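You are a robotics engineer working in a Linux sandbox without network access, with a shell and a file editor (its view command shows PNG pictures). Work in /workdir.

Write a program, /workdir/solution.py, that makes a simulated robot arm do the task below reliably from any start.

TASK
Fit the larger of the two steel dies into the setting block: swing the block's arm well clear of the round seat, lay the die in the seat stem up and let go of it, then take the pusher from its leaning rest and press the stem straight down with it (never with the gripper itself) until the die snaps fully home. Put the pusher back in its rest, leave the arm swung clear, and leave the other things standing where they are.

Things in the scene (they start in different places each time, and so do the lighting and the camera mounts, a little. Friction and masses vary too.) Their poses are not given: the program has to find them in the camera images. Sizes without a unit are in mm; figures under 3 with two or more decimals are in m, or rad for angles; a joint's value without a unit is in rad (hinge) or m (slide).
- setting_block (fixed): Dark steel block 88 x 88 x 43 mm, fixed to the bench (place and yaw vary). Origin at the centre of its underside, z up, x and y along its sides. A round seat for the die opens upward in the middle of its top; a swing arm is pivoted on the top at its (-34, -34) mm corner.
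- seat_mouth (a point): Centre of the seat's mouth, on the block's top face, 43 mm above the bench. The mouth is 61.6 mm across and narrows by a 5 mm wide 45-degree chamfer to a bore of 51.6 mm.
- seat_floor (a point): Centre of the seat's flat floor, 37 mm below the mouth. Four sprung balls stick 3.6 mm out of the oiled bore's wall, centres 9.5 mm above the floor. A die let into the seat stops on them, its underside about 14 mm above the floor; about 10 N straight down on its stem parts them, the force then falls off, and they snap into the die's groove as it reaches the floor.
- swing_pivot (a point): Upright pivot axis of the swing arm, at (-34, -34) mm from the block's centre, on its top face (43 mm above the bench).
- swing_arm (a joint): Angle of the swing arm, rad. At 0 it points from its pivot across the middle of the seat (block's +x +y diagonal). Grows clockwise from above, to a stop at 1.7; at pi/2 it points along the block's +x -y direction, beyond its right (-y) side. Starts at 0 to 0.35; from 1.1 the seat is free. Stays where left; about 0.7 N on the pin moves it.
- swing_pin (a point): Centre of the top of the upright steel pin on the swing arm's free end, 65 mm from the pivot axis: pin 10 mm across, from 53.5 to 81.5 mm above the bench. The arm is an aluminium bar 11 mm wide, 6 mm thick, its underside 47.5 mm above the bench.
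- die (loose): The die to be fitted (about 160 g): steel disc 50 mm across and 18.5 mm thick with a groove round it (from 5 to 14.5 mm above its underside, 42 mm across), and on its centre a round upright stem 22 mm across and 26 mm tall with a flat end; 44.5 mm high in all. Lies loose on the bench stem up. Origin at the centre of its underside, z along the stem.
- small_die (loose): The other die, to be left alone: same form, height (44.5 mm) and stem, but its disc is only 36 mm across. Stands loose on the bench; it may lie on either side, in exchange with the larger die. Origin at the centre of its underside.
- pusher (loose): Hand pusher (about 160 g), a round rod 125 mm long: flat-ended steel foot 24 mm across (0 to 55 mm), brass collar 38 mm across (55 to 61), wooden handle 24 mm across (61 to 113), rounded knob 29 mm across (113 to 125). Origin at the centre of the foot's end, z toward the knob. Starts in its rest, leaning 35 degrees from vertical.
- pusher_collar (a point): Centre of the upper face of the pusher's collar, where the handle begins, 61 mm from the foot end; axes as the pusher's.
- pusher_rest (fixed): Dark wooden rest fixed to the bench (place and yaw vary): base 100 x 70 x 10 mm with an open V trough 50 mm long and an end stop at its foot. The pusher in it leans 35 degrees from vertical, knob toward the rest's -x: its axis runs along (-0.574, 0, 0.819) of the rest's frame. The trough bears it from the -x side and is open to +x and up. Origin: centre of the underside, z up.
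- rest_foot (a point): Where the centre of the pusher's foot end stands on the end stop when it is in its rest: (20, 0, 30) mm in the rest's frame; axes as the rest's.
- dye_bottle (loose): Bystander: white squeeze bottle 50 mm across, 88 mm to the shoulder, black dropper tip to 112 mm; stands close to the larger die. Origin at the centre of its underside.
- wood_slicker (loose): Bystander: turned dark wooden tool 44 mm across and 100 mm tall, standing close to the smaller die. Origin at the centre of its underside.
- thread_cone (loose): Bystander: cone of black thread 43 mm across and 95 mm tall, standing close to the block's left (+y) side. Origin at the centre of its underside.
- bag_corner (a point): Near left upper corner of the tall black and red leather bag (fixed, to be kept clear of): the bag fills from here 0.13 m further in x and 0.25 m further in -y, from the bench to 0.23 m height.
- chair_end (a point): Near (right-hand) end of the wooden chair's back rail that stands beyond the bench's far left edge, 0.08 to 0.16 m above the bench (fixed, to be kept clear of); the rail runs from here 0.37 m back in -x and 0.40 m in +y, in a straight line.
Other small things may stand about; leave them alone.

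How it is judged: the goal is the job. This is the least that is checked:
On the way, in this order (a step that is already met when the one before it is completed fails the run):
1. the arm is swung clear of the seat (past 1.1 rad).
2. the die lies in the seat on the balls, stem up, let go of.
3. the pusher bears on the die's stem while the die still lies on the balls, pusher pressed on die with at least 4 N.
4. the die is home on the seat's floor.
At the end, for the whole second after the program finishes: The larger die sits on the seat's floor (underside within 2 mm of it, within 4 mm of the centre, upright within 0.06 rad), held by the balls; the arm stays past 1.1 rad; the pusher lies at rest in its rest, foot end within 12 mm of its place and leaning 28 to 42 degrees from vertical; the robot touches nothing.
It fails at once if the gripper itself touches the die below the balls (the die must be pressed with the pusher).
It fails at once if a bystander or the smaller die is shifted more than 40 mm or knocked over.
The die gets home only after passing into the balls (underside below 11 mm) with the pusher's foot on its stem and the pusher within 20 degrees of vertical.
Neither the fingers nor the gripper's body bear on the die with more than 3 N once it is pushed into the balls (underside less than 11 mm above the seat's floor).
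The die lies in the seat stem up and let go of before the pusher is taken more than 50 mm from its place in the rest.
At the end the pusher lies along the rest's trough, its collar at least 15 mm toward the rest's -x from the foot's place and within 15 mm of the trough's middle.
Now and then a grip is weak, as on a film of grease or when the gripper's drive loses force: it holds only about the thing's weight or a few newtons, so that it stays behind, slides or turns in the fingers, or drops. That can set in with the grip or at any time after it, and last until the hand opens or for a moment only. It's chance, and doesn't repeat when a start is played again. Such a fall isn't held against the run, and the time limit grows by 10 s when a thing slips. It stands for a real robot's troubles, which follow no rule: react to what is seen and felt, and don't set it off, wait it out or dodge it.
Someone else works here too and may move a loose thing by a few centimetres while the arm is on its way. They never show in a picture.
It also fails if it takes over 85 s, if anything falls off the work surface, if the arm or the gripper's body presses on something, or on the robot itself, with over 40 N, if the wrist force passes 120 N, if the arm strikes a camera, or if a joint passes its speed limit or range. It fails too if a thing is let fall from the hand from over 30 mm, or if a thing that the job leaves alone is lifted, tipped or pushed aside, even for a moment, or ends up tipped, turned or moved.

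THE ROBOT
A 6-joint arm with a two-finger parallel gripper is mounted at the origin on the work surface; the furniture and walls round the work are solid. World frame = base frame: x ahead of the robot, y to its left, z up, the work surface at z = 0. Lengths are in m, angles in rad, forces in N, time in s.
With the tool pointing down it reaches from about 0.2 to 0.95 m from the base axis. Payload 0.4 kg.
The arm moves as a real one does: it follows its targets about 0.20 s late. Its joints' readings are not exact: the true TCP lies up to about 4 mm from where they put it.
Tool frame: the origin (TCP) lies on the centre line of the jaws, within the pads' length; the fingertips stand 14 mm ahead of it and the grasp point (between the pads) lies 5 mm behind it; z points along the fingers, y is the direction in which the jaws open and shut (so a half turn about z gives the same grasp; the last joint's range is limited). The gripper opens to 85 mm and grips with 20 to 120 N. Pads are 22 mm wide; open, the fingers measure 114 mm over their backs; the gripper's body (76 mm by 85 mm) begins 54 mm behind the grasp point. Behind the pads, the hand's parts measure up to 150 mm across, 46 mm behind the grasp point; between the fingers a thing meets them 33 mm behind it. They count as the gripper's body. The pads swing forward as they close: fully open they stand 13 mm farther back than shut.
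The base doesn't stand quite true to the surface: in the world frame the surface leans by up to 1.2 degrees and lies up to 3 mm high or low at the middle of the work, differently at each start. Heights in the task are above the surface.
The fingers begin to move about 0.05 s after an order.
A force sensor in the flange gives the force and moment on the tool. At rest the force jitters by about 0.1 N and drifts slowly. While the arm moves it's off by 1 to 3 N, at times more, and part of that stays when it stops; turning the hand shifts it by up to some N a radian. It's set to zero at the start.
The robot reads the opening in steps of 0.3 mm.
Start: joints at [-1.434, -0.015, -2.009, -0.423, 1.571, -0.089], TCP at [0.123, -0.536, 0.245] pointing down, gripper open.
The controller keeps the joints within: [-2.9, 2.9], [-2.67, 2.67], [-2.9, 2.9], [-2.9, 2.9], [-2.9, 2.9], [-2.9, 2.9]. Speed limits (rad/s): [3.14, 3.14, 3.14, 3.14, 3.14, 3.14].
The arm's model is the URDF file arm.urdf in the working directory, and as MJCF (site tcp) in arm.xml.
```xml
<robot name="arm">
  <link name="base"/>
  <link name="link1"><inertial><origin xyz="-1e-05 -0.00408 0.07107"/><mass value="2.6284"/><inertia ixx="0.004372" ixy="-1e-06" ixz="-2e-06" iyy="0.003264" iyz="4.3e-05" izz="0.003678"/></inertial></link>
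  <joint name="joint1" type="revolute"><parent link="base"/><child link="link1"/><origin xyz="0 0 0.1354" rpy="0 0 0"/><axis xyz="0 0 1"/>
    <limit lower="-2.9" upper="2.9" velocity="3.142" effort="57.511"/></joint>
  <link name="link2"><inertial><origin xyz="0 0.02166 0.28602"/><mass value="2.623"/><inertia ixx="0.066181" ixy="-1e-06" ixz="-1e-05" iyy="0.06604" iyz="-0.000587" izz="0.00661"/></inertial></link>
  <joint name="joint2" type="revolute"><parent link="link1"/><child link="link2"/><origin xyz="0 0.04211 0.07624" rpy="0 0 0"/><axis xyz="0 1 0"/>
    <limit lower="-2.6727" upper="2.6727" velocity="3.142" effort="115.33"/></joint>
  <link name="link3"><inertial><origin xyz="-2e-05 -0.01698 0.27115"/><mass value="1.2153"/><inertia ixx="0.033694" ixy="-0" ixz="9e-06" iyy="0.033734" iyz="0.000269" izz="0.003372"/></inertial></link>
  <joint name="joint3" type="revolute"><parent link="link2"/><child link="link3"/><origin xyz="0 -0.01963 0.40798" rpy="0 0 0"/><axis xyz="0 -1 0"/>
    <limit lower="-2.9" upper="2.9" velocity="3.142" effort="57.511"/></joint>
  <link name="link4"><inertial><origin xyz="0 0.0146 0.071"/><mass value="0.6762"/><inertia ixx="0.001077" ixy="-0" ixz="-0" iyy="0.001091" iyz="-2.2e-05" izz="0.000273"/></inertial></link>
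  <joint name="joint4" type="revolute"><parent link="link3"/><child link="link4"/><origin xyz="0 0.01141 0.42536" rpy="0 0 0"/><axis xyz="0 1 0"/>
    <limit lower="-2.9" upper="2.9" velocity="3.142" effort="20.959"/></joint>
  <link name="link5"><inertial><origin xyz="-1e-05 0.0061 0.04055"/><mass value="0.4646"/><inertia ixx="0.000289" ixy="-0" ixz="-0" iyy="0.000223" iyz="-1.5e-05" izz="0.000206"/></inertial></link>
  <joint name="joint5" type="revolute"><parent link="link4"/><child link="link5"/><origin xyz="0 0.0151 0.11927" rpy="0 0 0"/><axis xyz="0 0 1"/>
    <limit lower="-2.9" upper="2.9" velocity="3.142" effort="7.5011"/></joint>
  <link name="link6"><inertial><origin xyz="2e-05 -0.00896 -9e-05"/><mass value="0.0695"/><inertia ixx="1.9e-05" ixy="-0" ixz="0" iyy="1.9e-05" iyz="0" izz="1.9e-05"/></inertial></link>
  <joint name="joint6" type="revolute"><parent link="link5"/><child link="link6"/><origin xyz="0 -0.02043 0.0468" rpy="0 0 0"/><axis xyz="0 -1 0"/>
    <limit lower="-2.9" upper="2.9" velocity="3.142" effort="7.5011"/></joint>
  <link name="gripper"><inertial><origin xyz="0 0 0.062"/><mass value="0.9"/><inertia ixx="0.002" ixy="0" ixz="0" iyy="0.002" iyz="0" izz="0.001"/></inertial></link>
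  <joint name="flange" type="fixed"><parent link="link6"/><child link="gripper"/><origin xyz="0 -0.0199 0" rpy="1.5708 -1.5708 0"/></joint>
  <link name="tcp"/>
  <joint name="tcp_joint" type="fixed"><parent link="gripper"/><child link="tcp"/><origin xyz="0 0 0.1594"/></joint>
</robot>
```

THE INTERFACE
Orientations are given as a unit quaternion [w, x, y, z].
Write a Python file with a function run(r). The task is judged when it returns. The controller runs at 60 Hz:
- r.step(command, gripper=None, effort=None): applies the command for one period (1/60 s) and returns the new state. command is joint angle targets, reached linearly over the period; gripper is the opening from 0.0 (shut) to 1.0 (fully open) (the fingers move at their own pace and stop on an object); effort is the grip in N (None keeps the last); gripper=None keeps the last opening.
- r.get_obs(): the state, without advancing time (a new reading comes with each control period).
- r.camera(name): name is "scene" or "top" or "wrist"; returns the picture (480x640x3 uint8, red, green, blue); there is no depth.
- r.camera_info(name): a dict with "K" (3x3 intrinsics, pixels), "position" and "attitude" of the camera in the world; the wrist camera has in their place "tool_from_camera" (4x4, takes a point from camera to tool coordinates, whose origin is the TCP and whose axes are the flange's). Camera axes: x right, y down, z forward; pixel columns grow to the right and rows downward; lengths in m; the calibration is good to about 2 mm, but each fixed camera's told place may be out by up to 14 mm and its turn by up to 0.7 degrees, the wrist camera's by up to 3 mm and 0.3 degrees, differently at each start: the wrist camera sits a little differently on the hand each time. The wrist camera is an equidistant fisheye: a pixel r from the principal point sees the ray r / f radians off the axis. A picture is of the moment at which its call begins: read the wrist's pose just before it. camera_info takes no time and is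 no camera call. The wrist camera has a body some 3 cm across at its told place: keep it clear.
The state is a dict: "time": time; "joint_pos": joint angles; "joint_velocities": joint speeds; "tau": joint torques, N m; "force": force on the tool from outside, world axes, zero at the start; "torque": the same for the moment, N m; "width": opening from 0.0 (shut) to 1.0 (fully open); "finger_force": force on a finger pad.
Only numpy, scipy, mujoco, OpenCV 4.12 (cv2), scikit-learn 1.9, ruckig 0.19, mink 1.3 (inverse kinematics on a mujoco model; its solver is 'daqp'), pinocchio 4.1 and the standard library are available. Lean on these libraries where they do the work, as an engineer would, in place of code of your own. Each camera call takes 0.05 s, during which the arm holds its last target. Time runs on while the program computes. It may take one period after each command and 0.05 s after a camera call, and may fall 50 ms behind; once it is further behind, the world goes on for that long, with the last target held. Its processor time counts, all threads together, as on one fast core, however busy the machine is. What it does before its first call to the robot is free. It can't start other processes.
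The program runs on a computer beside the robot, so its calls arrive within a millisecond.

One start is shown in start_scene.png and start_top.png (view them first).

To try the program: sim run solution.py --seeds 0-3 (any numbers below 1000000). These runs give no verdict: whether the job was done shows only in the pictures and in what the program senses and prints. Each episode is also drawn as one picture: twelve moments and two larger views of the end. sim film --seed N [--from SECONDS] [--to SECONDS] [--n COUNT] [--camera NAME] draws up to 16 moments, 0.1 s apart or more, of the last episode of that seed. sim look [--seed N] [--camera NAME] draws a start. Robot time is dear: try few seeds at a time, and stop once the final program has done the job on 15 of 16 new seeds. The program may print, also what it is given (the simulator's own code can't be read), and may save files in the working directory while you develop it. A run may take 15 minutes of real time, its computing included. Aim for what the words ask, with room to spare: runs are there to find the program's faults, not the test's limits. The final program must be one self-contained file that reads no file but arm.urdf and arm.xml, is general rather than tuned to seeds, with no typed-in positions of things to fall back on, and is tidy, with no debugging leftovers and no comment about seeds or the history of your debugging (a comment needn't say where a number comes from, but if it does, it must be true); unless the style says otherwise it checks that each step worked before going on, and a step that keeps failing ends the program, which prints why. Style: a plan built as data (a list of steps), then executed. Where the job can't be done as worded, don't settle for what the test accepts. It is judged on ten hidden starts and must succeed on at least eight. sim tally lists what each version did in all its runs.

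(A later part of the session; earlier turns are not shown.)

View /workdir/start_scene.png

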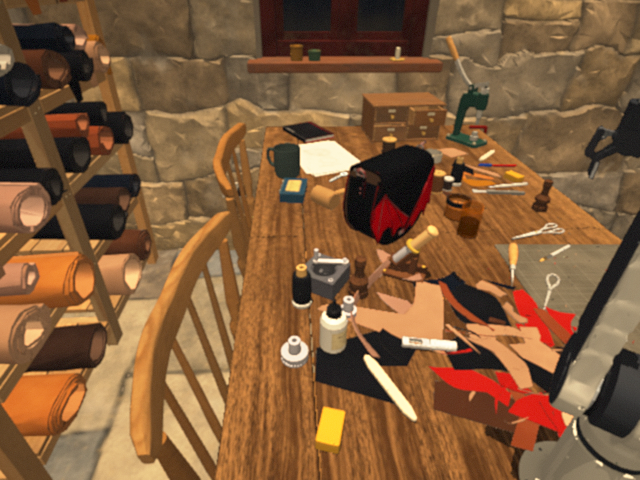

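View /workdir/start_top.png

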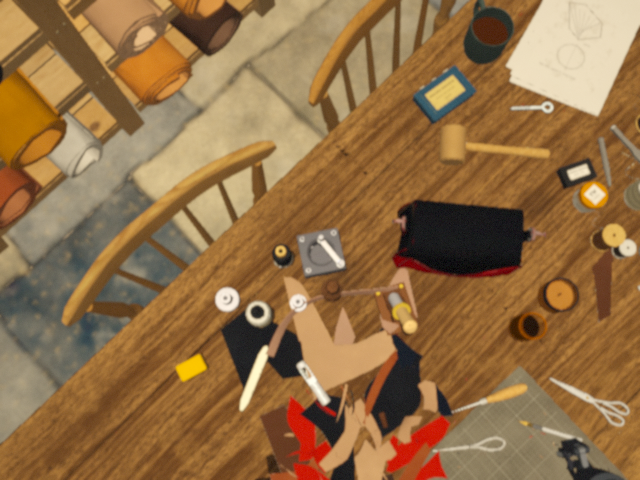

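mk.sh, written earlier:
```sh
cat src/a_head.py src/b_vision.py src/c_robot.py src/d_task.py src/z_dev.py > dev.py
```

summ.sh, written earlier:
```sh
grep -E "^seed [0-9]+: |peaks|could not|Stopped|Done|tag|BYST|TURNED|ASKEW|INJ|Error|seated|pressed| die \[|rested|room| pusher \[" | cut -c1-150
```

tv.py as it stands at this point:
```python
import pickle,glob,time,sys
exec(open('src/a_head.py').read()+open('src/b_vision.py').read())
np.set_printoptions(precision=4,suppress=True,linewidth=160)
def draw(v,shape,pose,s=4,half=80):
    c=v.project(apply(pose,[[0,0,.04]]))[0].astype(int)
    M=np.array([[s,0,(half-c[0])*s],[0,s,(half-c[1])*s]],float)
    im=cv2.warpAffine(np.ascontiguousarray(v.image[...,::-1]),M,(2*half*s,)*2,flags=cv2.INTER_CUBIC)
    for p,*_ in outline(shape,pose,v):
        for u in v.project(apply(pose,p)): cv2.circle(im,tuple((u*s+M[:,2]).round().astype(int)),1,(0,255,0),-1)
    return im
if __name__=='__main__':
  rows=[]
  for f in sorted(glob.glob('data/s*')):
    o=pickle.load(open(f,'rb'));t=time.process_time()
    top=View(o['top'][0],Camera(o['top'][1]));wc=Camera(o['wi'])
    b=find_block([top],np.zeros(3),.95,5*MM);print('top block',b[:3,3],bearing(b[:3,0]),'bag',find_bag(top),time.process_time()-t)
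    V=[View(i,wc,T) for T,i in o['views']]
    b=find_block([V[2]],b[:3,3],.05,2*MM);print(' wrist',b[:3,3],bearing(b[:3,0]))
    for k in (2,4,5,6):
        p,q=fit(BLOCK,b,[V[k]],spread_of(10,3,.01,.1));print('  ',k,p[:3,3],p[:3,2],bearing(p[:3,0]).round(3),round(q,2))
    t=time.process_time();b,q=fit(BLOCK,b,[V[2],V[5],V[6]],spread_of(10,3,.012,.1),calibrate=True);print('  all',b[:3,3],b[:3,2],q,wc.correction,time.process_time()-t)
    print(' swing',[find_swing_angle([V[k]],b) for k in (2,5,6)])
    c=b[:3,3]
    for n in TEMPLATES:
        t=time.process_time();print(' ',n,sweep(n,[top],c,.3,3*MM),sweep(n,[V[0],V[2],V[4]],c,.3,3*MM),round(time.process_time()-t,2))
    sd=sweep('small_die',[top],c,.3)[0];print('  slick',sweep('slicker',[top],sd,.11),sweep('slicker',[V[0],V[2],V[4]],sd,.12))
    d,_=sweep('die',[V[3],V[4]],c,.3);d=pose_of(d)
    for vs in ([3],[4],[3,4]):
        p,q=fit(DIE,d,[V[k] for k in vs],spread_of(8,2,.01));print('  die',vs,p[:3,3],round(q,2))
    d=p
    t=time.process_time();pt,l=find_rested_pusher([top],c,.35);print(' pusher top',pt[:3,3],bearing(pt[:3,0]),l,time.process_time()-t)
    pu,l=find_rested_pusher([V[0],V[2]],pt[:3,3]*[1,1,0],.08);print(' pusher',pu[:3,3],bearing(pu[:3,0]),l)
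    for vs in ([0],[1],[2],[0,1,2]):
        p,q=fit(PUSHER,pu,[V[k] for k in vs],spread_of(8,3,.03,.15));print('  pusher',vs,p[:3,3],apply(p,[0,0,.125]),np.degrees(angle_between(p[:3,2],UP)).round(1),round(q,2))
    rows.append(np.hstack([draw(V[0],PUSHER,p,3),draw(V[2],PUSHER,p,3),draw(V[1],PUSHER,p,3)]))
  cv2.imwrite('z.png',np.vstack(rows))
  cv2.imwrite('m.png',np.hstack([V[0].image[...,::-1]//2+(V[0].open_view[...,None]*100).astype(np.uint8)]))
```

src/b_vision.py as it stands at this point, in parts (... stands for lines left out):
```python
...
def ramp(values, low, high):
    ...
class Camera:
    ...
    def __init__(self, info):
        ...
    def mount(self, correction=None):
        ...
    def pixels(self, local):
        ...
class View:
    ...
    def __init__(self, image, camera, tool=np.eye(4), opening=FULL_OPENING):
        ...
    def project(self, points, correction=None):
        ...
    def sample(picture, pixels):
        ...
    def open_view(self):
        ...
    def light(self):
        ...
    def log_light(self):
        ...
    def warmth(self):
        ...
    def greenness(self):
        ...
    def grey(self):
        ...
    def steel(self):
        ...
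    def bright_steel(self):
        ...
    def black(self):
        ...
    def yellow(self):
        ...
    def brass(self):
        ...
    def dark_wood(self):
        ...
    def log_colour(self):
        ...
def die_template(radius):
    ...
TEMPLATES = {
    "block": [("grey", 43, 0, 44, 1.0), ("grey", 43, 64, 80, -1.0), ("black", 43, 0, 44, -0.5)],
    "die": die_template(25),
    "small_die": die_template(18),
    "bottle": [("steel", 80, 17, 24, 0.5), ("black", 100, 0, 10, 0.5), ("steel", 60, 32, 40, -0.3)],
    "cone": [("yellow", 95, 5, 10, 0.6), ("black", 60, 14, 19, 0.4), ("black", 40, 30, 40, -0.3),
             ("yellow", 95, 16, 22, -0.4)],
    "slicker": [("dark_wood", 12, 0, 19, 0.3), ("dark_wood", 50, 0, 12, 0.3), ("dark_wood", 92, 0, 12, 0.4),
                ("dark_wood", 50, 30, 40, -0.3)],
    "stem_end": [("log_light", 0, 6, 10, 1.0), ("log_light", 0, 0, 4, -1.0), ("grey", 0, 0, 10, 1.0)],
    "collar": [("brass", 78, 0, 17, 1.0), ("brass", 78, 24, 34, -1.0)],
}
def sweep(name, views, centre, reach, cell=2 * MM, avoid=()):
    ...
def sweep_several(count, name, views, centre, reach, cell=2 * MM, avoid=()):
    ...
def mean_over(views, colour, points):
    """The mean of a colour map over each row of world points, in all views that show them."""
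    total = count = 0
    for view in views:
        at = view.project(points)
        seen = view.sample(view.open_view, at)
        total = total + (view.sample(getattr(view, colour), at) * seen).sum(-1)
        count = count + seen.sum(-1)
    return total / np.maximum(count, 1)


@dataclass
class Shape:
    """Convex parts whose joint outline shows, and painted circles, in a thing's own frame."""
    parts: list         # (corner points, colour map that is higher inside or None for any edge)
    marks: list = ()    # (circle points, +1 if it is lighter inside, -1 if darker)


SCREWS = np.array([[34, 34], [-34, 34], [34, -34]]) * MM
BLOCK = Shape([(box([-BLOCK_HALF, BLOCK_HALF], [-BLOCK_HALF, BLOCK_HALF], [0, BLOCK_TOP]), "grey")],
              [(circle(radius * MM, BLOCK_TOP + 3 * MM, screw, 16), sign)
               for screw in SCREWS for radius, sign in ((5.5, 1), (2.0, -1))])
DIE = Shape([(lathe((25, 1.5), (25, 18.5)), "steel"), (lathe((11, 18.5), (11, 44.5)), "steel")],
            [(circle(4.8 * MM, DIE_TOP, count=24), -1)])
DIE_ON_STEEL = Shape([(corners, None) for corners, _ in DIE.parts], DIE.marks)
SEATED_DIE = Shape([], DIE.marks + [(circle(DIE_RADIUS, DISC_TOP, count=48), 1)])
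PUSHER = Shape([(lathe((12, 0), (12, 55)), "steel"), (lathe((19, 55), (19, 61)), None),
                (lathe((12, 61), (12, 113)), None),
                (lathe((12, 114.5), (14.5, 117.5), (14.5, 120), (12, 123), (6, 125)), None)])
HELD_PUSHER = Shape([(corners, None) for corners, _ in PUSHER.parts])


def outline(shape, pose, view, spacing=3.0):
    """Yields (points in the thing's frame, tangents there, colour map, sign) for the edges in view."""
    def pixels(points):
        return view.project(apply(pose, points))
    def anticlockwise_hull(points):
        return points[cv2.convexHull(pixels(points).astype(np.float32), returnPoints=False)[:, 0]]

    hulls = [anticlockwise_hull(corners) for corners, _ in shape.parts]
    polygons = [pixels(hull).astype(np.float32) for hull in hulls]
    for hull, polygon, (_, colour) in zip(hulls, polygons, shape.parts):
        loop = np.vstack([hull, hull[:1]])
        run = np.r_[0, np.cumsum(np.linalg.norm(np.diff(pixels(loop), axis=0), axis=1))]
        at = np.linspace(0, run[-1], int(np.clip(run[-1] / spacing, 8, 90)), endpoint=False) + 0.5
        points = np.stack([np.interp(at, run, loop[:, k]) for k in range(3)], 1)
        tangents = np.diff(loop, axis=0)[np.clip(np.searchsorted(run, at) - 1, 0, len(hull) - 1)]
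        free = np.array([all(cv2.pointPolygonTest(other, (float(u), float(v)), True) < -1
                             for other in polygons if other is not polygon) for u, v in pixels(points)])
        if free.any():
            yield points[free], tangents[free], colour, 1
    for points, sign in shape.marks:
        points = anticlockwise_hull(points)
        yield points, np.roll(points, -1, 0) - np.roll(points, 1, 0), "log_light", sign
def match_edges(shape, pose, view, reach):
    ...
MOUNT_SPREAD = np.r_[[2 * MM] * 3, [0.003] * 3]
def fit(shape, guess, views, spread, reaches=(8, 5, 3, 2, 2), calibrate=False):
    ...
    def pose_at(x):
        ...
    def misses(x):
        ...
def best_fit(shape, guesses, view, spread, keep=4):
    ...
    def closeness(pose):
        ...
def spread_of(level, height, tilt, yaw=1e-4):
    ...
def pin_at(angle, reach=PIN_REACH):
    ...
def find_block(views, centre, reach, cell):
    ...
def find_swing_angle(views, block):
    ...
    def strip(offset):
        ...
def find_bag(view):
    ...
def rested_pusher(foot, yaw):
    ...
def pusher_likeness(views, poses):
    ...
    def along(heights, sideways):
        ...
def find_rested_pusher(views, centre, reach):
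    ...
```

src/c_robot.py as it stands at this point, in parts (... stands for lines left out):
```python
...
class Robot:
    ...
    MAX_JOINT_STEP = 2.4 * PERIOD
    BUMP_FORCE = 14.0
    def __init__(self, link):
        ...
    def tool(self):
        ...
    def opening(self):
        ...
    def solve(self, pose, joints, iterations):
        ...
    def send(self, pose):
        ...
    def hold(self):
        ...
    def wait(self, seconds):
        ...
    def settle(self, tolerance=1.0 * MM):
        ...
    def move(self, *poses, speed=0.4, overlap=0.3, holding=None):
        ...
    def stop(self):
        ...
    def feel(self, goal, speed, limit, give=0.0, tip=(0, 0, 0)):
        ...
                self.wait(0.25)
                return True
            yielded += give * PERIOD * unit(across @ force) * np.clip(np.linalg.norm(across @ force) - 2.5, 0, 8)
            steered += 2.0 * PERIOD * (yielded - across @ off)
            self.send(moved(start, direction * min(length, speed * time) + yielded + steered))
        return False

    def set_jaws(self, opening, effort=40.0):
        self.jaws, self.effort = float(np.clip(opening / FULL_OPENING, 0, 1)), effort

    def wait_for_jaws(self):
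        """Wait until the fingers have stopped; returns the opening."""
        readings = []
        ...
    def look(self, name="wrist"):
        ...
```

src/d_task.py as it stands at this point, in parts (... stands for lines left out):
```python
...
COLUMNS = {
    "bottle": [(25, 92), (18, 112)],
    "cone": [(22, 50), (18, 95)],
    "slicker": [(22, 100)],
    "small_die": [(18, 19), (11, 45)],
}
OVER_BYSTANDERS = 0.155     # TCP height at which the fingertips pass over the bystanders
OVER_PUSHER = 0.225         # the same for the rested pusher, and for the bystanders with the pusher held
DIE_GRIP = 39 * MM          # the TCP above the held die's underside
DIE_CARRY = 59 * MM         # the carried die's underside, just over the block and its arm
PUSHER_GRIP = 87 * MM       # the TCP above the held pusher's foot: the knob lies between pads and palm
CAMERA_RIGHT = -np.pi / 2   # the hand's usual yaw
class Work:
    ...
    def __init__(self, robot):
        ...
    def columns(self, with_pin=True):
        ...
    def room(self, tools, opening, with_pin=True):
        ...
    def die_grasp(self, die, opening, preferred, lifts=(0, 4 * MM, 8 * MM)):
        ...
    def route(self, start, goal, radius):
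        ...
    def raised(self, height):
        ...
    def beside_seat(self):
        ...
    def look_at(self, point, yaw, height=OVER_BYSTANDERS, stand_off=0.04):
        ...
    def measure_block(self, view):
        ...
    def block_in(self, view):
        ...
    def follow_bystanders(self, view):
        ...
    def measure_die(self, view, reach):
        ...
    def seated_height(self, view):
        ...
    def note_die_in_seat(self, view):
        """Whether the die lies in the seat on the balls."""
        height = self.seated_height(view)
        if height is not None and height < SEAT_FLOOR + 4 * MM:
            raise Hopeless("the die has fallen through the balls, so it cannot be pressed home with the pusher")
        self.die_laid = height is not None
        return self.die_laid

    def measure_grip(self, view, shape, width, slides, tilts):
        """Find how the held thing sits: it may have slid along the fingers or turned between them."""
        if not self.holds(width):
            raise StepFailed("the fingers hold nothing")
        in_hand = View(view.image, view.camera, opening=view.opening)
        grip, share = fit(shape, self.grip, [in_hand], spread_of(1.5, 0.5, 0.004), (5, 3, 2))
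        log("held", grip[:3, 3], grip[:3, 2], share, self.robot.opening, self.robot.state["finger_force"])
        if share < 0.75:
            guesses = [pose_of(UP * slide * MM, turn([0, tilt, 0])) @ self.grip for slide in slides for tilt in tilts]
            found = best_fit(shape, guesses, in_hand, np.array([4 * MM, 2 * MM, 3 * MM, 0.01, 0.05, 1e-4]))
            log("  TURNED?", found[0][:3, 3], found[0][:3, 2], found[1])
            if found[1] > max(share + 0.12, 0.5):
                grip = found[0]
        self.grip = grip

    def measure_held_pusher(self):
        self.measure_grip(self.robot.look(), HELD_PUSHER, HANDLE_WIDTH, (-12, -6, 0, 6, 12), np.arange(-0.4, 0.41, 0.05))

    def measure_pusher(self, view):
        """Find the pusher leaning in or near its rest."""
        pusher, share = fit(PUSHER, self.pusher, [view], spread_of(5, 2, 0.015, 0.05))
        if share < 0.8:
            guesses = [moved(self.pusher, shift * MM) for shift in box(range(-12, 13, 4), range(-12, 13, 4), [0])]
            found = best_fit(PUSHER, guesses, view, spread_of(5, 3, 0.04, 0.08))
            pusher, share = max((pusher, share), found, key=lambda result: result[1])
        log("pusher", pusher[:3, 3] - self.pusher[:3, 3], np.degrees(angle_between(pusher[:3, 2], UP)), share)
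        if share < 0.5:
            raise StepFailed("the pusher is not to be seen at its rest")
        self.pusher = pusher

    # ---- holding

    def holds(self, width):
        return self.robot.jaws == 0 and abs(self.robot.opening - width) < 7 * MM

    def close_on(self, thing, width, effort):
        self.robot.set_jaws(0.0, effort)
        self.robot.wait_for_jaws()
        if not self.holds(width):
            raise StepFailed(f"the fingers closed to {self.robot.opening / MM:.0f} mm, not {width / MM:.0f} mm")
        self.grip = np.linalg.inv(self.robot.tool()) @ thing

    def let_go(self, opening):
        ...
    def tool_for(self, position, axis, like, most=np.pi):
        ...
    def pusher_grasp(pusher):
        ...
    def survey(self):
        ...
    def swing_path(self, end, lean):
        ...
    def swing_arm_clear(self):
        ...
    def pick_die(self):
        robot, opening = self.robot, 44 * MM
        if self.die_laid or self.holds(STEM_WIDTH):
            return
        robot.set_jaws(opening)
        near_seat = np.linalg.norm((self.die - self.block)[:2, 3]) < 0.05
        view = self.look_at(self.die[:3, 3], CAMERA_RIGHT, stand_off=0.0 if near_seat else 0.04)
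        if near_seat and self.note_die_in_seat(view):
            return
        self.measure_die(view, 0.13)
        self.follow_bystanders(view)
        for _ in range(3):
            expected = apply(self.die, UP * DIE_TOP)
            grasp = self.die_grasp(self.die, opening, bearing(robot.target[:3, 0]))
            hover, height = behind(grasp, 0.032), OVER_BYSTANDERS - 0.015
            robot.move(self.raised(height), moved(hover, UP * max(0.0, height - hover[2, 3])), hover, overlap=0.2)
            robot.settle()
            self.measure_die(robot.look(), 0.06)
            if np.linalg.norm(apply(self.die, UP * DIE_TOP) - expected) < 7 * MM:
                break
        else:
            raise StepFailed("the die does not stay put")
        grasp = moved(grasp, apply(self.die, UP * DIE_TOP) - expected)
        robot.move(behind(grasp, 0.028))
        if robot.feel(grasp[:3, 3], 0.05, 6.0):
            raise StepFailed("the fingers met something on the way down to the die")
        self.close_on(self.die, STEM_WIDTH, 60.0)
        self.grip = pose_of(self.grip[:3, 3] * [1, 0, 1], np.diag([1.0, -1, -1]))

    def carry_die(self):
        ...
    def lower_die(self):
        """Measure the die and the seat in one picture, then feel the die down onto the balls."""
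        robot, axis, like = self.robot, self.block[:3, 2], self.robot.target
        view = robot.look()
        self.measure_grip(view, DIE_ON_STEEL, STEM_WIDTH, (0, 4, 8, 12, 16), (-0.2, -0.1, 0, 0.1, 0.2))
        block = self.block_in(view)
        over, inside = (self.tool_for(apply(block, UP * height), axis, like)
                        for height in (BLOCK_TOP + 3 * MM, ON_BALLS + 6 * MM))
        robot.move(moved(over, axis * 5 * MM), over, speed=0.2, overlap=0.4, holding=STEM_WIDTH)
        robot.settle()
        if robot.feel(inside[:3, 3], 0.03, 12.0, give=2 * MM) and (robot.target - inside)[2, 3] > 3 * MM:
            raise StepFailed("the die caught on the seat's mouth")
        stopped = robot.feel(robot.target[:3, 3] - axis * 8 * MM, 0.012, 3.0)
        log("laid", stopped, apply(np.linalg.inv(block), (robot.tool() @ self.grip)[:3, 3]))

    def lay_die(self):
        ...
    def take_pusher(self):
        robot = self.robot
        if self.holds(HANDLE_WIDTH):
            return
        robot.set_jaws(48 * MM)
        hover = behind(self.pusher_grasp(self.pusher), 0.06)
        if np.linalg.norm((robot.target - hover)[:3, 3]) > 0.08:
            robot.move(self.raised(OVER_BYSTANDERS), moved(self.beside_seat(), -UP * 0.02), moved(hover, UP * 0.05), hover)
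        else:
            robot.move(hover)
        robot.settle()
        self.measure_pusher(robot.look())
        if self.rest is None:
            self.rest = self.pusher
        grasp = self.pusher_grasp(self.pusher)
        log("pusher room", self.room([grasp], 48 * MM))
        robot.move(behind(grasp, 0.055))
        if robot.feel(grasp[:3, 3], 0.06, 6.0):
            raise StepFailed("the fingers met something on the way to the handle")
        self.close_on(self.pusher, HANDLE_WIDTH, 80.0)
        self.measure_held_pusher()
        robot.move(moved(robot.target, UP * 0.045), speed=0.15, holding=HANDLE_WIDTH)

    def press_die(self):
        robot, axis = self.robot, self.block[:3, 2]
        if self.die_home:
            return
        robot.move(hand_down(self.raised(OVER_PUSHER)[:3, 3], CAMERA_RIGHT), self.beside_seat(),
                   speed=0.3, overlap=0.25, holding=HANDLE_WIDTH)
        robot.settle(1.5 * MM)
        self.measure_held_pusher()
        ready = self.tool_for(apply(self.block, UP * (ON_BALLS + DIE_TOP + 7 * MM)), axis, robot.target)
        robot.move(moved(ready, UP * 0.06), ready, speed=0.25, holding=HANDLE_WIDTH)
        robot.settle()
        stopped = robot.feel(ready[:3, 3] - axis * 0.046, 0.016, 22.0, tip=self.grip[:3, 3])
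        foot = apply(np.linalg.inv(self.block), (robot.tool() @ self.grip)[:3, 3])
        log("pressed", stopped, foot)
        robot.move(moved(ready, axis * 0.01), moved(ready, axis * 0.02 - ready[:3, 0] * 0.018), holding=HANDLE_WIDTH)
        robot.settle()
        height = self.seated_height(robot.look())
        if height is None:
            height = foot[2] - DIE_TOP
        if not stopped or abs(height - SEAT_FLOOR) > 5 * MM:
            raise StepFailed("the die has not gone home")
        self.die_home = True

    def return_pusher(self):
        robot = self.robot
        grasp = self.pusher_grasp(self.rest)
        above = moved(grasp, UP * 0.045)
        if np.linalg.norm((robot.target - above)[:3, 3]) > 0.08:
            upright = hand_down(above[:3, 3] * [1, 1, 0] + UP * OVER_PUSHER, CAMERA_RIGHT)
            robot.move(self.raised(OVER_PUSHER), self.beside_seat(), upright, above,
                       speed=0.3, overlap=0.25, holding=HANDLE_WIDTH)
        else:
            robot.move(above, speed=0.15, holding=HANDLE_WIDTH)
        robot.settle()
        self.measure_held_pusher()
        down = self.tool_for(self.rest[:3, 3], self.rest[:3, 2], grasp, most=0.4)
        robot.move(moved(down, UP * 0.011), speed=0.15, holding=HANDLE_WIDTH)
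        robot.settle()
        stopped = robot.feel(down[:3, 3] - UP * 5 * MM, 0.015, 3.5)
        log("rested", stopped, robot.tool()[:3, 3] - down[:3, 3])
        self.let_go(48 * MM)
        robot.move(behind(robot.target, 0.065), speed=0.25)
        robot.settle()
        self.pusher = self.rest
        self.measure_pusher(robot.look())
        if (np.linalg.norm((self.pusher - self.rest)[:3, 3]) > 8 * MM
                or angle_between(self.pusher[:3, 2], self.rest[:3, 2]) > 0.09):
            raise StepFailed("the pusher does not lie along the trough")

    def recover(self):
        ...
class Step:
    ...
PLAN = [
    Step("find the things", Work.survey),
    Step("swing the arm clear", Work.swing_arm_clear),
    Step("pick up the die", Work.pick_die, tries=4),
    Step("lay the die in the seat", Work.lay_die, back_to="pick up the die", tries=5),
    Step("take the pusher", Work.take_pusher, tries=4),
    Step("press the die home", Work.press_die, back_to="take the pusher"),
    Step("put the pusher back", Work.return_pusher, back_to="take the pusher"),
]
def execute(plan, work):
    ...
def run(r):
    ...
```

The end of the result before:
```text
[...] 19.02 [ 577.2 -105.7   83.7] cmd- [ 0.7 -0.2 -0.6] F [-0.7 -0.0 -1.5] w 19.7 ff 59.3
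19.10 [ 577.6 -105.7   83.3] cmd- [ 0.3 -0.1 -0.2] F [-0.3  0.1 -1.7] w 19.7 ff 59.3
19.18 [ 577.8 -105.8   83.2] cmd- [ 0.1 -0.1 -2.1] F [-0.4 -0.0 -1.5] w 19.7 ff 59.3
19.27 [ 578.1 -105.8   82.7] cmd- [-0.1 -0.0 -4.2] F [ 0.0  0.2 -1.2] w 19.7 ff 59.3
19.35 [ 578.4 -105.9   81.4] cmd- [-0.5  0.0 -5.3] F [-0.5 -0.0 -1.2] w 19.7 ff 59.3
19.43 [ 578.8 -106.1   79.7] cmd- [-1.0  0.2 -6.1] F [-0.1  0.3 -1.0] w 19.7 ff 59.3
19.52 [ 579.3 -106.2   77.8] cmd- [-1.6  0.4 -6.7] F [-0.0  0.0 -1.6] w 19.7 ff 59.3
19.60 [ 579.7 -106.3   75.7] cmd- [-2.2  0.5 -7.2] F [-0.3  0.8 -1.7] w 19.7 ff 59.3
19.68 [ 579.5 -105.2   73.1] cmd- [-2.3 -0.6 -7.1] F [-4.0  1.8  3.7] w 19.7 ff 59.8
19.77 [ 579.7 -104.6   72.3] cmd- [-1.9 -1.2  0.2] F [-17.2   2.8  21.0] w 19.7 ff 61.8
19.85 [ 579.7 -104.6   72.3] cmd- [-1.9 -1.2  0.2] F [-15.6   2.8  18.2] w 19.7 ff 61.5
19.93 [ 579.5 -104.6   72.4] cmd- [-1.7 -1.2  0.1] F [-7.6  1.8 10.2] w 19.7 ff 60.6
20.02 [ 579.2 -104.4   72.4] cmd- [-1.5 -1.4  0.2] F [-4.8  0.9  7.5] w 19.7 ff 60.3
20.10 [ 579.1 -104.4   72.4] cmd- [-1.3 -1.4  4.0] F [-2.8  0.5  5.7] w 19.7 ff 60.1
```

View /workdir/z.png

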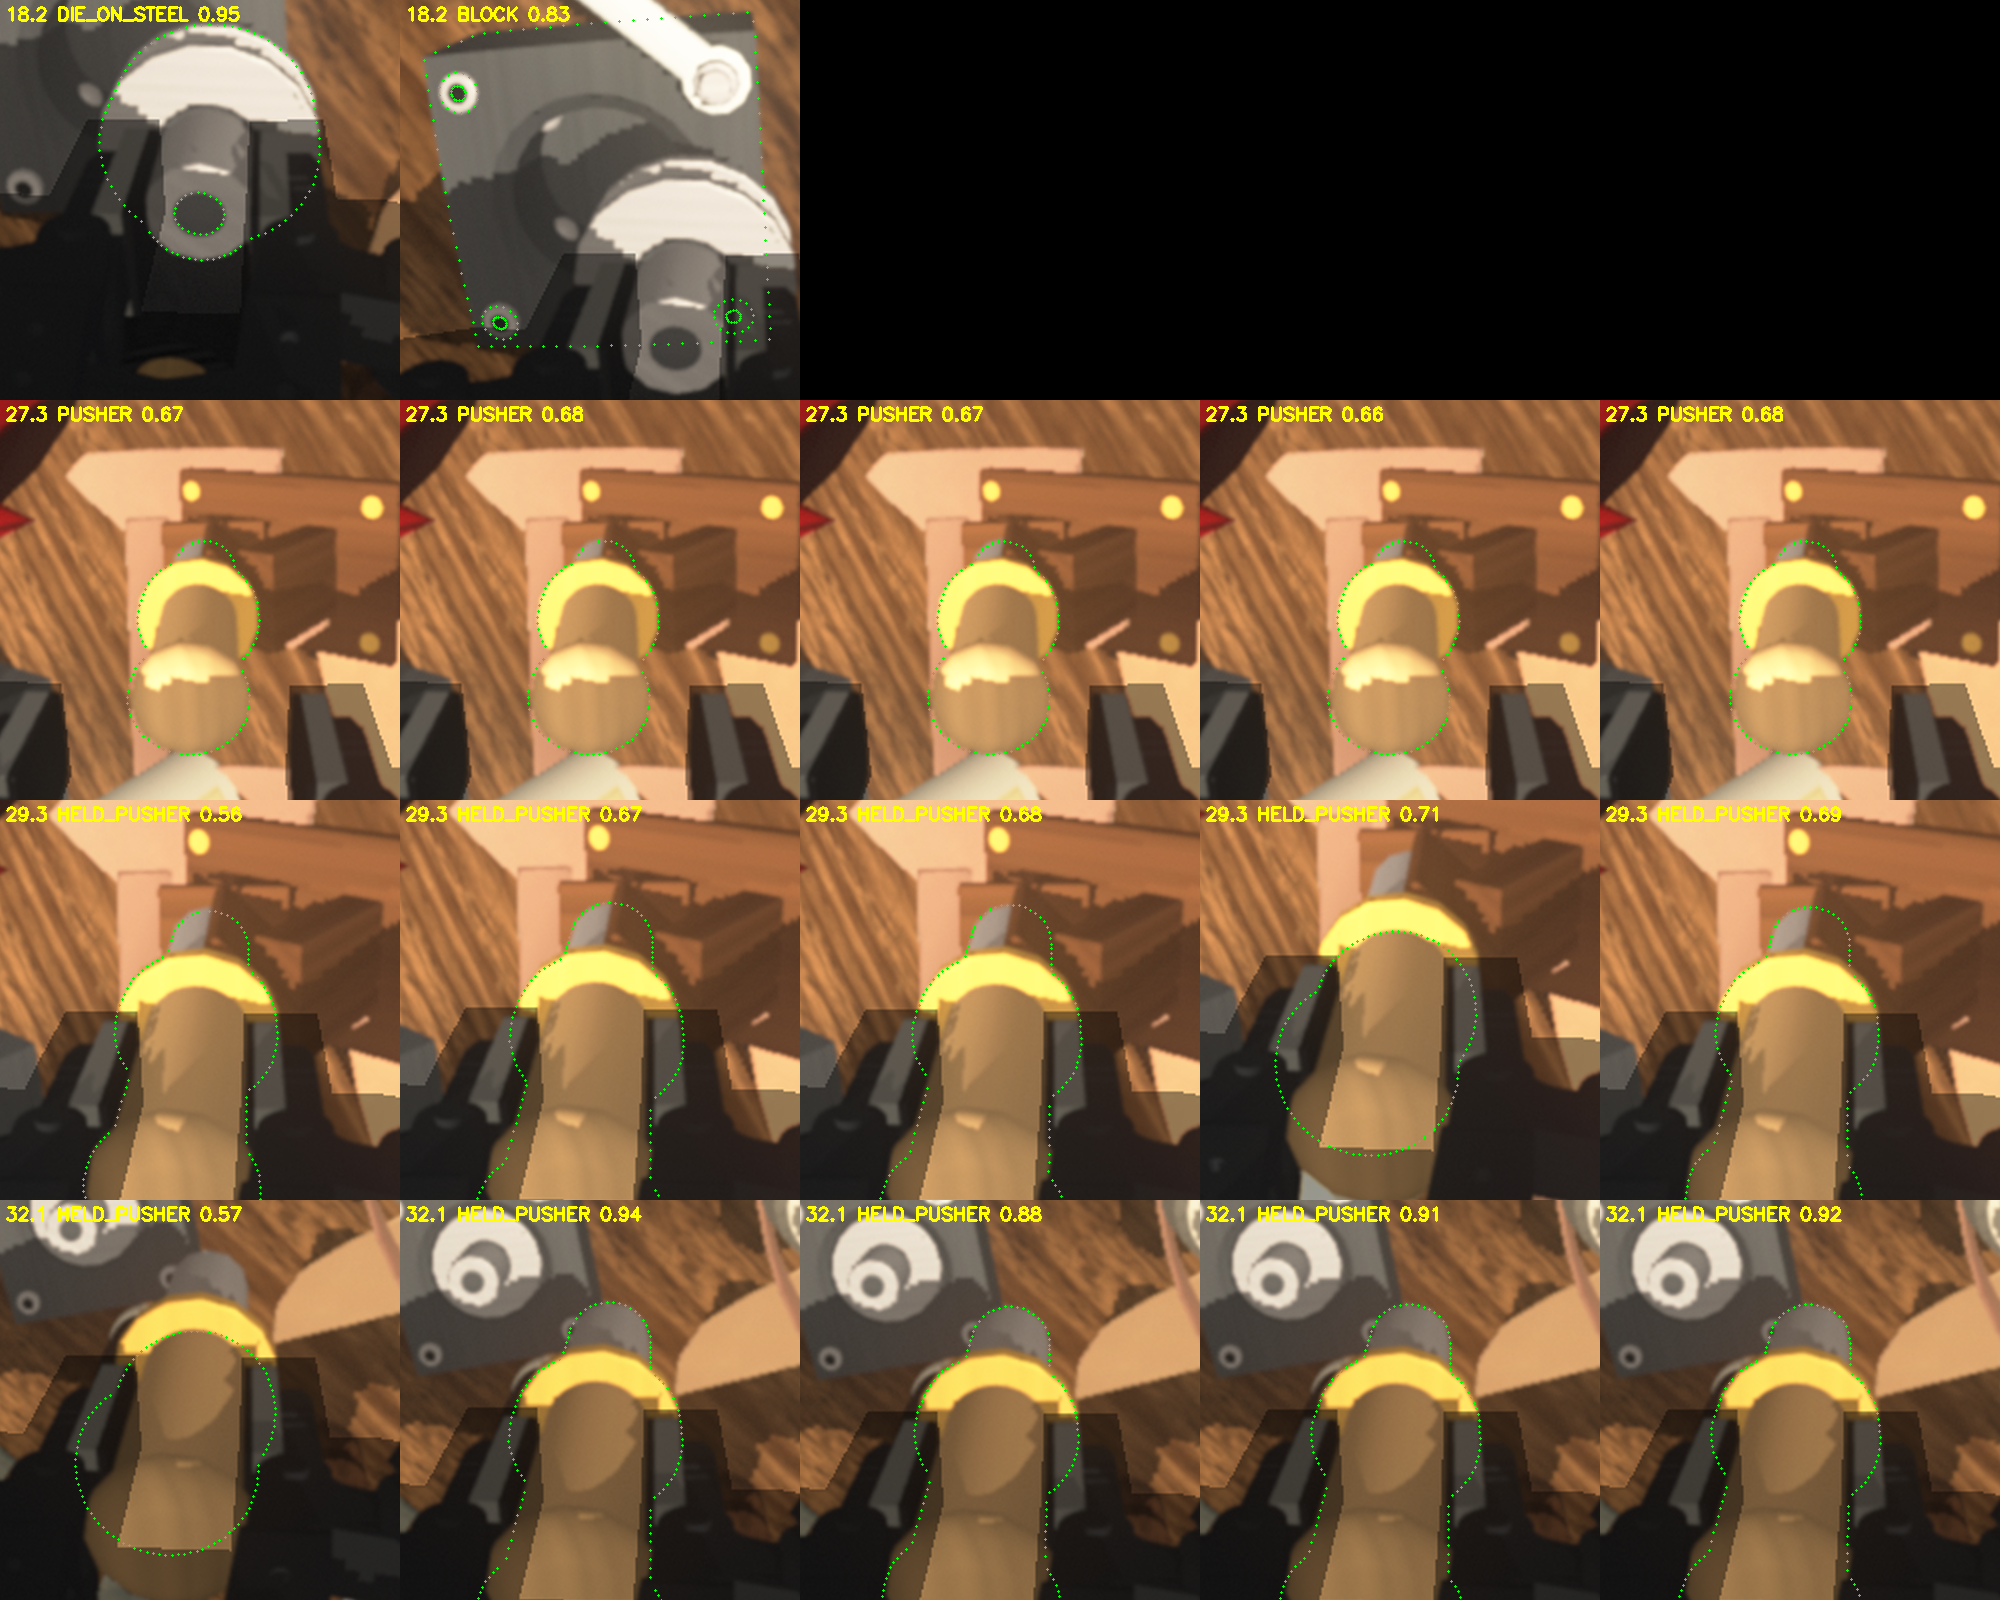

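```bash
cd /workdir; python - <<'E'
s=open('src/b_vision.py').read()
s=s.replace("# (circle points, +1 if it is lighter inside, -1 if darker)","# (circle points, +1 if it is lighter inside, -1 if darker, 0 for any edge)")
s=s.replace('''np.roll(points, 1, 0), "log_light", sign''','''np.roll(points, 1, 0), "log_light" if sign else None, sign''')
s=s.replace('''HELD_PUSHER = Shape([(corners, None) for corners, _ in PUSHER.parts])''','''HANDLE_ROOT = circle(12 * MM, 61 * MM, count=48)
HELD_PUSHER = Shape([(corners, None) for corners, _ in PUSHER.parts], [(HANDLE_ROOT[HANDLE_ROOT[:, 0] > 0], 0)])''')
open('src/b_vision.py','w').write(s)

s=open('src/c_robot.py').read()
i=s.index('    def feel');j=s.index('    def set_jaws')
s=s[:i]+'''    def feel(self, goal, speed, limit, tip=(0, 0, 0), give=0.0):
        """Move straight to goal until the force against the motion passes limit; returns whether it did.

        Joints stick and the wrist bends, so the tool point tip is steered back onto its line.
        With give (m/s per N), for a close fit, that line yields to forces across it, and the
        motion slows while the tip is off the line or meets resistance.
        """
        zero = self.wait(0.1)
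        start, shift = self.target, goal - self.target[:3, 3]
        length, direction = np.linalg.norm(shift), unit(shift)
        across = np.eye(3) - np.outer(direction, direction)
        force, yielded, steered = np.zeros((3, 3))
        advance, time_left = 0.0, 0.3
        while time_left > 0:
            force += 0.5 * (self.state["force"] - zero - force)
            off = apply(self.tool(), tip) - apply(start, tip)
            if -force @ direction > limit:
                self.send(moved(start, direction * (off @ direction) + yielded))
                self.wait(0.25)
                return True
            yielded += give * PERIOD * unit(across @ force) * np.clip(np.linalg.norm(across @ force) - 2.0, 0, 8)
            astray = yielded - across @ off
            steered += 2.0 * PERIOD * astray
            caution = np.linalg.norm(astray) / MM + np.linalg.norm(force) / 6 if give else 0.0
            advance = min(length, advance + speed * PERIOD * np.clip(1.5 - caution, 0.2, 1))
            time_left -= PERIOD * (advance == length)
            self.send(moved(start, direction * advance + yielded + steered))
        return False

'''+s[j:]
open('src/c_robot.py','w').write(s)

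s=open('src/d_task.py').read()
i=s.index('    def measure_grip');j=s.index('    # ---- holding')
s=s[:i]+'''    def measure_grip(self, view, shape, width, slides, tilts):
        """Find how the held thing sits: it may have turned between the fingers or slid along them."""
        if not self.holds(width):
            raise StepFailed("the fingers hold nothing")
        in_hand = View(view.image, view.camera, opening=view.opening)
        grip, share = fit(shape, self.grip, [in_hand], spread_of(1.5, 0.3, 0.004), (5, 3, 2))
        log("held", grip[:3, 3], grip[:3, 2], share, self.robot.opening, self.robot.state["finger_force"])
        if share < 0.7:
            guesses = [pose_of(UP * slide * MM, turn([0, tilt, 0])) @ self.grip for slide in slides for tilt in tilts]
            found = best_fit(shape, guesses, in_hand, np.array([3 * MM, 2 * MM, 0.7 * MM, 0.01, 0.04, 1e-4]))
            log("  TURNED?", found[0][:3, 3], found[0][:3, 2], found[1])
            if found[1] > max(share + 0.2, 0.65):
                grip = found[0]
        self.grip = grip

    def measure_held_pusher(self):
        self.measure_grip(self.robot.look(), HELD_PUSHER, HANDLE_WIDTH, [0], np.arange(-0.35, 0.36, 0.025))

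    def measure_pusher(self, view):
        """Find the pusher leaning in or near its rest; the trough hides much of its foot."""
        guesses = [moved(self.pusher, shift * MM) for shift in box([-5, 0, 5], [-5, 0, 5], [0])]
        pusher, share = best_fit(PUSHER, guesses, view, spread_of(5, 2.5, 0.008, 0.02), keep=2)
        if share < 0.55:
            turns = box(*[np.arange(-0.3, 0.31, 0.1)] * 2, [0])
            guesses = [moved(self.pusher, UP * lift * MM, rotation) for rotation in turns for lift in (0, 10)]
            found = best_fit(PUSHER, guesses, view, spread_of(6, 5, 0.05))
            if found[1] > share + 0.1:
                pusher, share = found
        log("pusher", pusher[:3, 3] - self.pusher[:3, 3], np.degrees(angle_between(pusher[:3, 2], UP)), share)
        if share < 0.45:
            raise StepFailed("the pusher is not to be seen at its rest")
        self.pusher = pusher

'''+s[j:]
s=s.replace('''        self.grip = np.linalg.inv(self.robot.tool()) @ thing
''','''        place = apply(np.linalg.inv(self.robot.tool()), thing[:3, 3])
        self.grip = hand_down(place * [1, 0, 1], 0.0)       # the jaws centre it and line it up
''').replace('''        self.grip = pose_of(self.grip[:3, 3] * [1, 0, 1], np.diag([1.0, -1, -1]))
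''','').replace('''80.0)
        self.measure_held_pusher()
''','''80.0)
''')
s=s.replace("(0, 4, 8, 12, 16)","range(0, 17, 2)")
s=s.replace('''(BLOCK_TOP + 3 * MM, ON_BALLS + 6 * MM))
        robot.move(moved(over, axis * 5 * MM), over, speed=0.2, overlap=0.4, holding=STEM_WIDTH)
        robot.settle()
        if robot.feel(inside[:3, 3], 0.03, 12.0, give=2 * MM) and (robot.target - inside)[2, 3] > 3 * MM:
            raise''','''(BLOCK_TOP + 2 * MM, ON_BALLS + 6 * MM))
        robot.move(moved(over, axis * 12 * MM), over, speed=0.2, overlap=0.2, holding=STEM_WIDTH)
        robot.settle(0.7 * MM)
        caught = robot.feel(inside[:3, 3], 0.025, 14.0, tip=self.grip[:3, 3], give=2 * MM)
        if caught and (robot.target - inside)[2, 3] > 3 * MM:
            raise''')
s=s.replace('''        robot.move(moved(down, UP * 0.011), speed=0.15, holding=HANDLE_WIDTH)
        robot.settle()
        stopped = robot.feel(down[:3, 3] - UP * 5 * MM, 0.015, 3.5)
''','''        robot.move(moved(down, UP * 0.012), speed=0.15, holding=HANDLE_WIDTH)
        robot.settle()
        # Down into the trough, then along it to the end stop: the pusher may have slid up in the fingers.
        stopped = robot.feel(down[:3, 3] + UP * MM, 0.02, 4.0)
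        log("trough", stopped, robot.tool()[:3, 3] - down[:3, 3])
        stopped = robot.feel(robot.target[:3, 3] - self.rest[:3, 2] * 0.014, 0.015, 3.5)
''')
open('src/d_task.py','w').write(s)
E
sed -i 's/|rested|/|rested|trough|laid|/' summ.sh
sh mk.sh; sim run dev.py --seeds 14-17 > out1.txt; sh summ.sh < out1.txt; grep held out1.txt
```

```text
seed 14: ran (43.42 s, 0.18 s of it while the program computed)
  peaks (forces smoothed over 0.04 s; joint_speed as a share of its limit): {'wrist_N': 23.24, 'joint_speed': 0.57}
      4.6 swing room [0.0138 0.0136 0.0135 0.0134 0.0138 0.0136 0.0134 0.0133]
     13.4 die [ 0.436  -0.0568 -0.0041] moved [-0.      0.0033 -0.003 ] 0.9474
     13.4 room 0.0189 -90.0000 0.0000
     14.9 die [ 0.436  -0.055  -0.0057] moved [-0.      0.0018 -0.0016] 0.7736
     16.4 room 0.0242 -82.5000 0.0000
     21.8 laid True [-0.      0.0004  0.0204]
     23.1 seated [0.0001 0.     0.0196] 1.0000
     25.5 pusher [ 0.0015  0.0045 -0.0026] 35.3628 0.6648
     25.5 pusher room [0.0736]
     34.2 pressed True [ 0.003  -0.001   0.0467]
     35.1 seated [0.     0.0004 0.006 ] 0.9166
     40.0 trough False [0.0004 0.0007 0.0012]
     40.7 rested True [ 0.0017  0.0009 -0.0014]
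     42.1 pusher [ 0.0009  0.0009 -0.0008] 35.6440 0.6656
    Done after 42.1 s: the die is home and the pusher is back in its rest.
    tag 289376
seed 15: ran (44.62 s, 0.35 s of it while the program computed)
  peaks (forces smoothed over 0.04 s; joint_speed as a share of its limit): {'wrist_N': 22.93, 'joint_speed': 0.71}
      4.6 swing room [0.0205 0.0202 0.02   0.0198 0.0205 0.0202 0.0199 0.0198]
     12.8 die [ 0.4181  0.1136 -0.0008] moved [-0.0017 -0.0046  0.0009] 1.0000
     12.8 room 0.0117 -97.5000 0.0000
     14.3 die [ 0.418   0.1146 -0.0022] moved [-0.0002  0.001  -0.0013] 1.0000
     15.8 room 0.0242 -97.5000 0.0000
     22.1 laid False [-0.     -0.      0.0181]
     23.4 seated [ 0.     -0.0004  0.0183] 0.9861
     26.0 pusher [-0.0027 -0.0017 -0.0042] 35.3049 0.6158
     26.0 pusher room [0.0647]
     30.7   TURNED? [-0.0028  0.0001  0.0874] [ 0.0387  0.0039 -0.9992] 0.8026
     35.0 pressed True [0.0031 0.     0.0474]
     35.8 seated [0.0001 0.0001 0.0068] 1.0000
     40.9 trough False [0.0002 0.0004 0.0014]
     41.7 rested True [ 0.0028  0.0011 -0.002 ]
     43.2 pusher [ 0.0011  0.0017 -0.0017] 36.1888 0.5625
    Done after 43.2 s: the die is home and the pusher is back in its rest.
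    tag 306732
seed 16: ran (42.8 s, 0.13 s of it while the program computed)
  peaks (forces smoothed over 0.04 s; joint_speed as a share of its limit): {'wrist_N': 24.36, 'joint_speed': 0.59}
      4.4 swing room [0.0136 0.0134 0.0132 0.0131 0.0136 0.0134 0.0132 0.0131]
     12.8 die [ 0.4428 -0.0904  0.0003] moved [-0.0008  0.0005 -0.0007] 0.9750
     12.8 room 0.0145 -112.5000 0.0000
     14.3 die [ 0.4432 -0.0895  0.    ] moved [ 0.0004  0.0009 -0.0002] 0.8692
     15.8 room 0.0227 -112.5000 0.0000
     21.2 laid False [0.0002 0.0001 0.0186]
     22.5 seated [-0.     -0.0001  0.0186] 1.0000
     25.0 pusher [ 0.0023  0.0056 -0.0001] 35.0837 0.8039
     25.0 pusher room [0.0386]
     33.6 pressed True [ 0.0031 -0.0002  0.0488]
     34.5 seated [-0.0002  0.0003  0.0049] 1.0000
     39.4 trough False [-0.0001 -0.      0.0012]
     40.0 rested True [ 0.0009 -0.0003  0.0004]
     41.4 pusher [ 0.0002 -0.0002  0.0002] 35.7052 0.6915
    Done after 41.4 s: the die is home and the pusher is back in its rest.
    tag 299977
seed 17: ran (42.96 s, 0.23 s of it while the program computed)
  peaks (forces smoothed over 0.04 s; joint_speed as a share of its limit): {'wrist_N': 22.31, 'joint_speed': 0.6}
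      4.6 swing room [0.     0.0073 0.011  0.011  0.0037 0.011  0.011  0.011 ]
     13.1 die [ 0.4193 -0.0868 -0.0011] moved [-0.0023  0.0006 -0.0012] 0.9271
     13.1 room 0.0250 -82.5000 0.0000
     14.5 die [ 0.4191 -0.0851 -0.0026] moved [-0.0001  0.0017 -0.0015] 0.8423
     16.0 room 0.0230 -82.5000 0.0000
     21.2 laid False [0.     0.0002 0.0183]
     22.5 seated [-0.     -0.0003  0.0191] 1.0000
     25.1 pusher [-0.0033  0.0028 -0.0039] 35.7515 0.7754
     25.1 pusher room [0.0603]
     33.8 pressed True [ 0.003  -0.0006  0.0498]
     34.7 seated [-0.0002  0.0002  0.0072] 0.9692
     39.6 trough False [-0.      0.0001  0.0013]
     40.3 rested True [ 0.0007 -0.      0.0003]
     41.6 pusher [ 0.0005  0.0012 -0.0005] 36.1552 0.7989
    Done after 41.6 s: the die is home and the pusher is back in its rest.
    tag 313714
     18.1 held [-0.0001 -0.0002  0.0392] [-0.0017 -0.0002 -1.    ] 0.9231 0.0197 59.3370
     30.0 held [-0.0007  0.0001  0.0872] [-0.0009 -0.0009 -1.    ] 0.7533 0.0227 76.9669
     38.2 held [-0.0016 -0.0004  0.0872] [-0.0031 -0.0008 -1.    ] 0.7470 0.0224 78.6987
     18.3 held [-0.0002 -0.      0.0395] [ 0.0018  0.0003 -1.    ] 0.9740 0.0197 59.8261
     30.7 held [-0.0006  0.0003  0.0873] [ 0.0009  0.0008 -1.    ] 0.6497 0.0241 13.8129
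     39.1 held [-0.0017 -0.0001  0.0873] [-0.0002  0.0005 -1.    ] 0.8131 0.0227 78.2939
     17.2 held [0.     0.0001 0.0392] [-0.002 -0.001 -1.   ] 0.9351 0.0197 59.6783
     29.5 held [ 0.0006 -0.0001  0.087 ] [-0.0015 -0.0002 -1.    ] 0.8442 0.0227 78.2730
     37.6 held [ 0.0006 -0.0002  0.087 ] [-0.0035  0.0009 -1.    ] 0.8402 0.0227 78.5106
     17.7 held [-0.     -0.0003  0.0393] [-0.0005  0.0003 -1.    ] 0.9560 0.0197 59.7842
     29.8 held [-0.0002 -0.0002  0.0873] [-0.0001  0.0005 -1.    ] 0.8394 0.0227 78.2819
     37.8 held [-0.0004 -0.0002  0.0873] [-0.0002  0.0015 -1.    ] 0.8242 0.0227 78.4135
```

```bash
cd /workdir; cat > src/z_inj.py <<'E'

_hold = Robot.hold
_INJ = dict(left=None, work=None)
_winit = Work.__init__
def _init(self, robot): _winit(self, robot); _INJ["work"] = self
Work.__init__ = _init
def _h(self):
    w = _INJ["work"]
    if _INJ["left"] is None and w and w.grip is not None and not w.die_laid and self.jaws == 0:
        d = np.linalg.norm((self.tool() - w.block)[:2, 3])
        if d < DROP_AT: _INJ["left"] = 8; log("INJECT drop at", d, self.tool()[2, 3])
    if _INJ["left"]:
        _INJ["left"] -= 1; self.state = self.link.step(self.joints, 0.31, self.effort)
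    else: _hold(self)
Robot.hold = _h
E
sh mk.sh; i=18; for d in 0.065 0.040 0.014 0.002; do (cat dev.py src/z_inj.py; echo "DROP_AT=$d") > inj$i.py; sim run inj$i.py --seeds $i > o$i.txt; sh summ.sh < o$i.txt | grep -vE "pusher|room|trough|rested"; i=$((i+1)); done; grep -h picture o18.txt o19.txt o20.txt o21.txt
```

```text
seed 18: ran (7.03 s, 0.28 s of it while the program computed)
  peaks (forces smoothed over 0.04 s; joint_speed as a share of its limit): {'wrist_N': 1.81, 'joint_speed': 0.3}
    2.8 s: could not find the things: the block and its arm cannot be measured
    4.2 s: could not find the things: the block is not to be seen
    5.7 s: could not find the things: the block and its arm cannot be measured
    Stopped: 'find the things' failed 3 times, last because the block and its arm cannot be measured.
    tag 276729
seed 19: ran (45.03 s, 0.28 s of it while the program computed)
  peaks (forces smoothed over 0.04 s; joint_speed as a share of its limit): {'wrist_N': 21.94, 'joint_speed': 0.57}
     12.9 die [ 0.4463 -0.0465 -0.0022] moved [-0.0022  0.0005 -0.0013] 0.8766
     14.2 die [ 0.4463 -0.0445 -0.0051] moved [-0.      0.002  -0.0029] 0.8381
     17.0 INJECT drop at 0.0386 0.0970
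     17.2   TURNED? [-0.004   0.0012  0.0453] [ 0.0785  0.0028 -0.9969] 0.6904
    19.9 s: could not lay the die in the seat: the die caught on the seat's mouth
     20.7   TURNED? [-0.007   0.0006  0.0526] [ 0.0647  0.     -0.9979] 0.8971
     23.8 laid True [ 0.0007 -0.0005  0.0218]
     25.0 seated [-0.0003 -0.0002  0.0183] 1.0000
     35.8 pressed True [0.003  0.0003 0.0542]
     36.6 seated [0.0003 0.     0.006 ] 0.9818
    tag 296538
seed 20: ran (23.72 s, 1.81 s of it while the program computed)
  peaks (forces smoothed over 0.04 s; joint_speed as a share of its limit): {'wrist_N': 2.64, 'joint_speed': 0.59}
     13.0 die [ 0.4319 -0.063  -0.0025] moved [-0.0013  0.0013 -0.0024] 0.9327
     14.5 die [ 0.4316 -0.0616 -0.0038] moved [-0.0003  0.0014 -0.0013] 0.8173
     18.0 INJECT drop at 0.0137 0.0964
    18.6 s: could not lay the die in the seat: the thing slipped out of the fingers
     20.0 seated [0.0001 0.0002 0.0132] 0.2100
     20.0   ASKEW [ 0.5299 -0.0859  0.0349] [-0.3566  0.2554  0.8987] 0.3210 0.1458
     20.0 die [ 0.5299 -0.0859  0.0349] moved [-0.0149  0.0132 -0.0152] 0.3210
    20.0 s: could not pick up the die: the die is not to be seen standing stem up
     20.7 seated [ 0.0001 -0.      0.0151] 0.2086
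     20.7   ASKEW [ 0.6109 -0.0747  0.0046] [-0.2959  0.2921  0.9095] 0.3763 0.1354
     20.7 die [ 0.6109 -0.0747  0.0046] moved [ 0.0661  0.0244 -0.0455] 0.3763
    20.7 s: could not pick up the die: the die is not to be seen standing stem up
     21.4 seated [0.0001 0.0002 0.0135] 0.2184
     21.4   ASKEW [ 0.5296 -0.085   0.033 ] [-0.352   0.2666  0.8972] 0.3490 0.1354
     21.4 die [ 0.5296 -0.085   0.033 ] moved [-0.0152  0.0141 -0.0171] 0.3490
    21.4 s: could not pick up the die: the die is not to be seen standing stem up
     22.0 seated [ 0.0001 -0.      0.0157] 0.2085
     22.0   ASKEW [ 0.5297 -0.0854  0.0338] [-0.3554  0.2697  0.895 ] 0.3647 0.1354
     22.0 die [ 0.5297 -0.0854  0.0338] moved [-0.015   0.0137 -0.0163] 0.3647
    22.0 s: could not pick up the die: the die is not to be seen standing stem up
    Stopped: 'pick up the die' failed 4 times, last because the die is not to be seen standing stem up.
    tag 316909
seed 21: ran (25.76 s, 0.11 s of it while the program computed)
  peaks (forces smoothed over 0.04 s; joint_speed as a share of its limit): {'wrist_N': 13.37, 'joint_speed': 0.72}
     12.9 die [ 0.4684  0.0991 -0.0003] moved [-0.0035 -0.0016 -0.001 ] 0.9479
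     14.6 die [ 0.4679  0.1001 -0.0016] moved [-0.0006  0.001  -0.0013] 1.0000
     19.2 INJECT drop at 0.0018 0.0944
     23.1 laid True [-0.0002 -0.0004  0.0247]
     24.4 seated [-0.0006  0.0003  0.0044] 0.8333
    tag 352413
seed 18 drawn, picture: /workdir/pics/film_29_18.png
seed 19 drawn, picture: /workdir/pics/film_30_19.png
seed 20 drawn, picture: /workdir/pics/film_31_20.png
seed 21 drawn, picture: /workdir/pics/film_32_21.png
```

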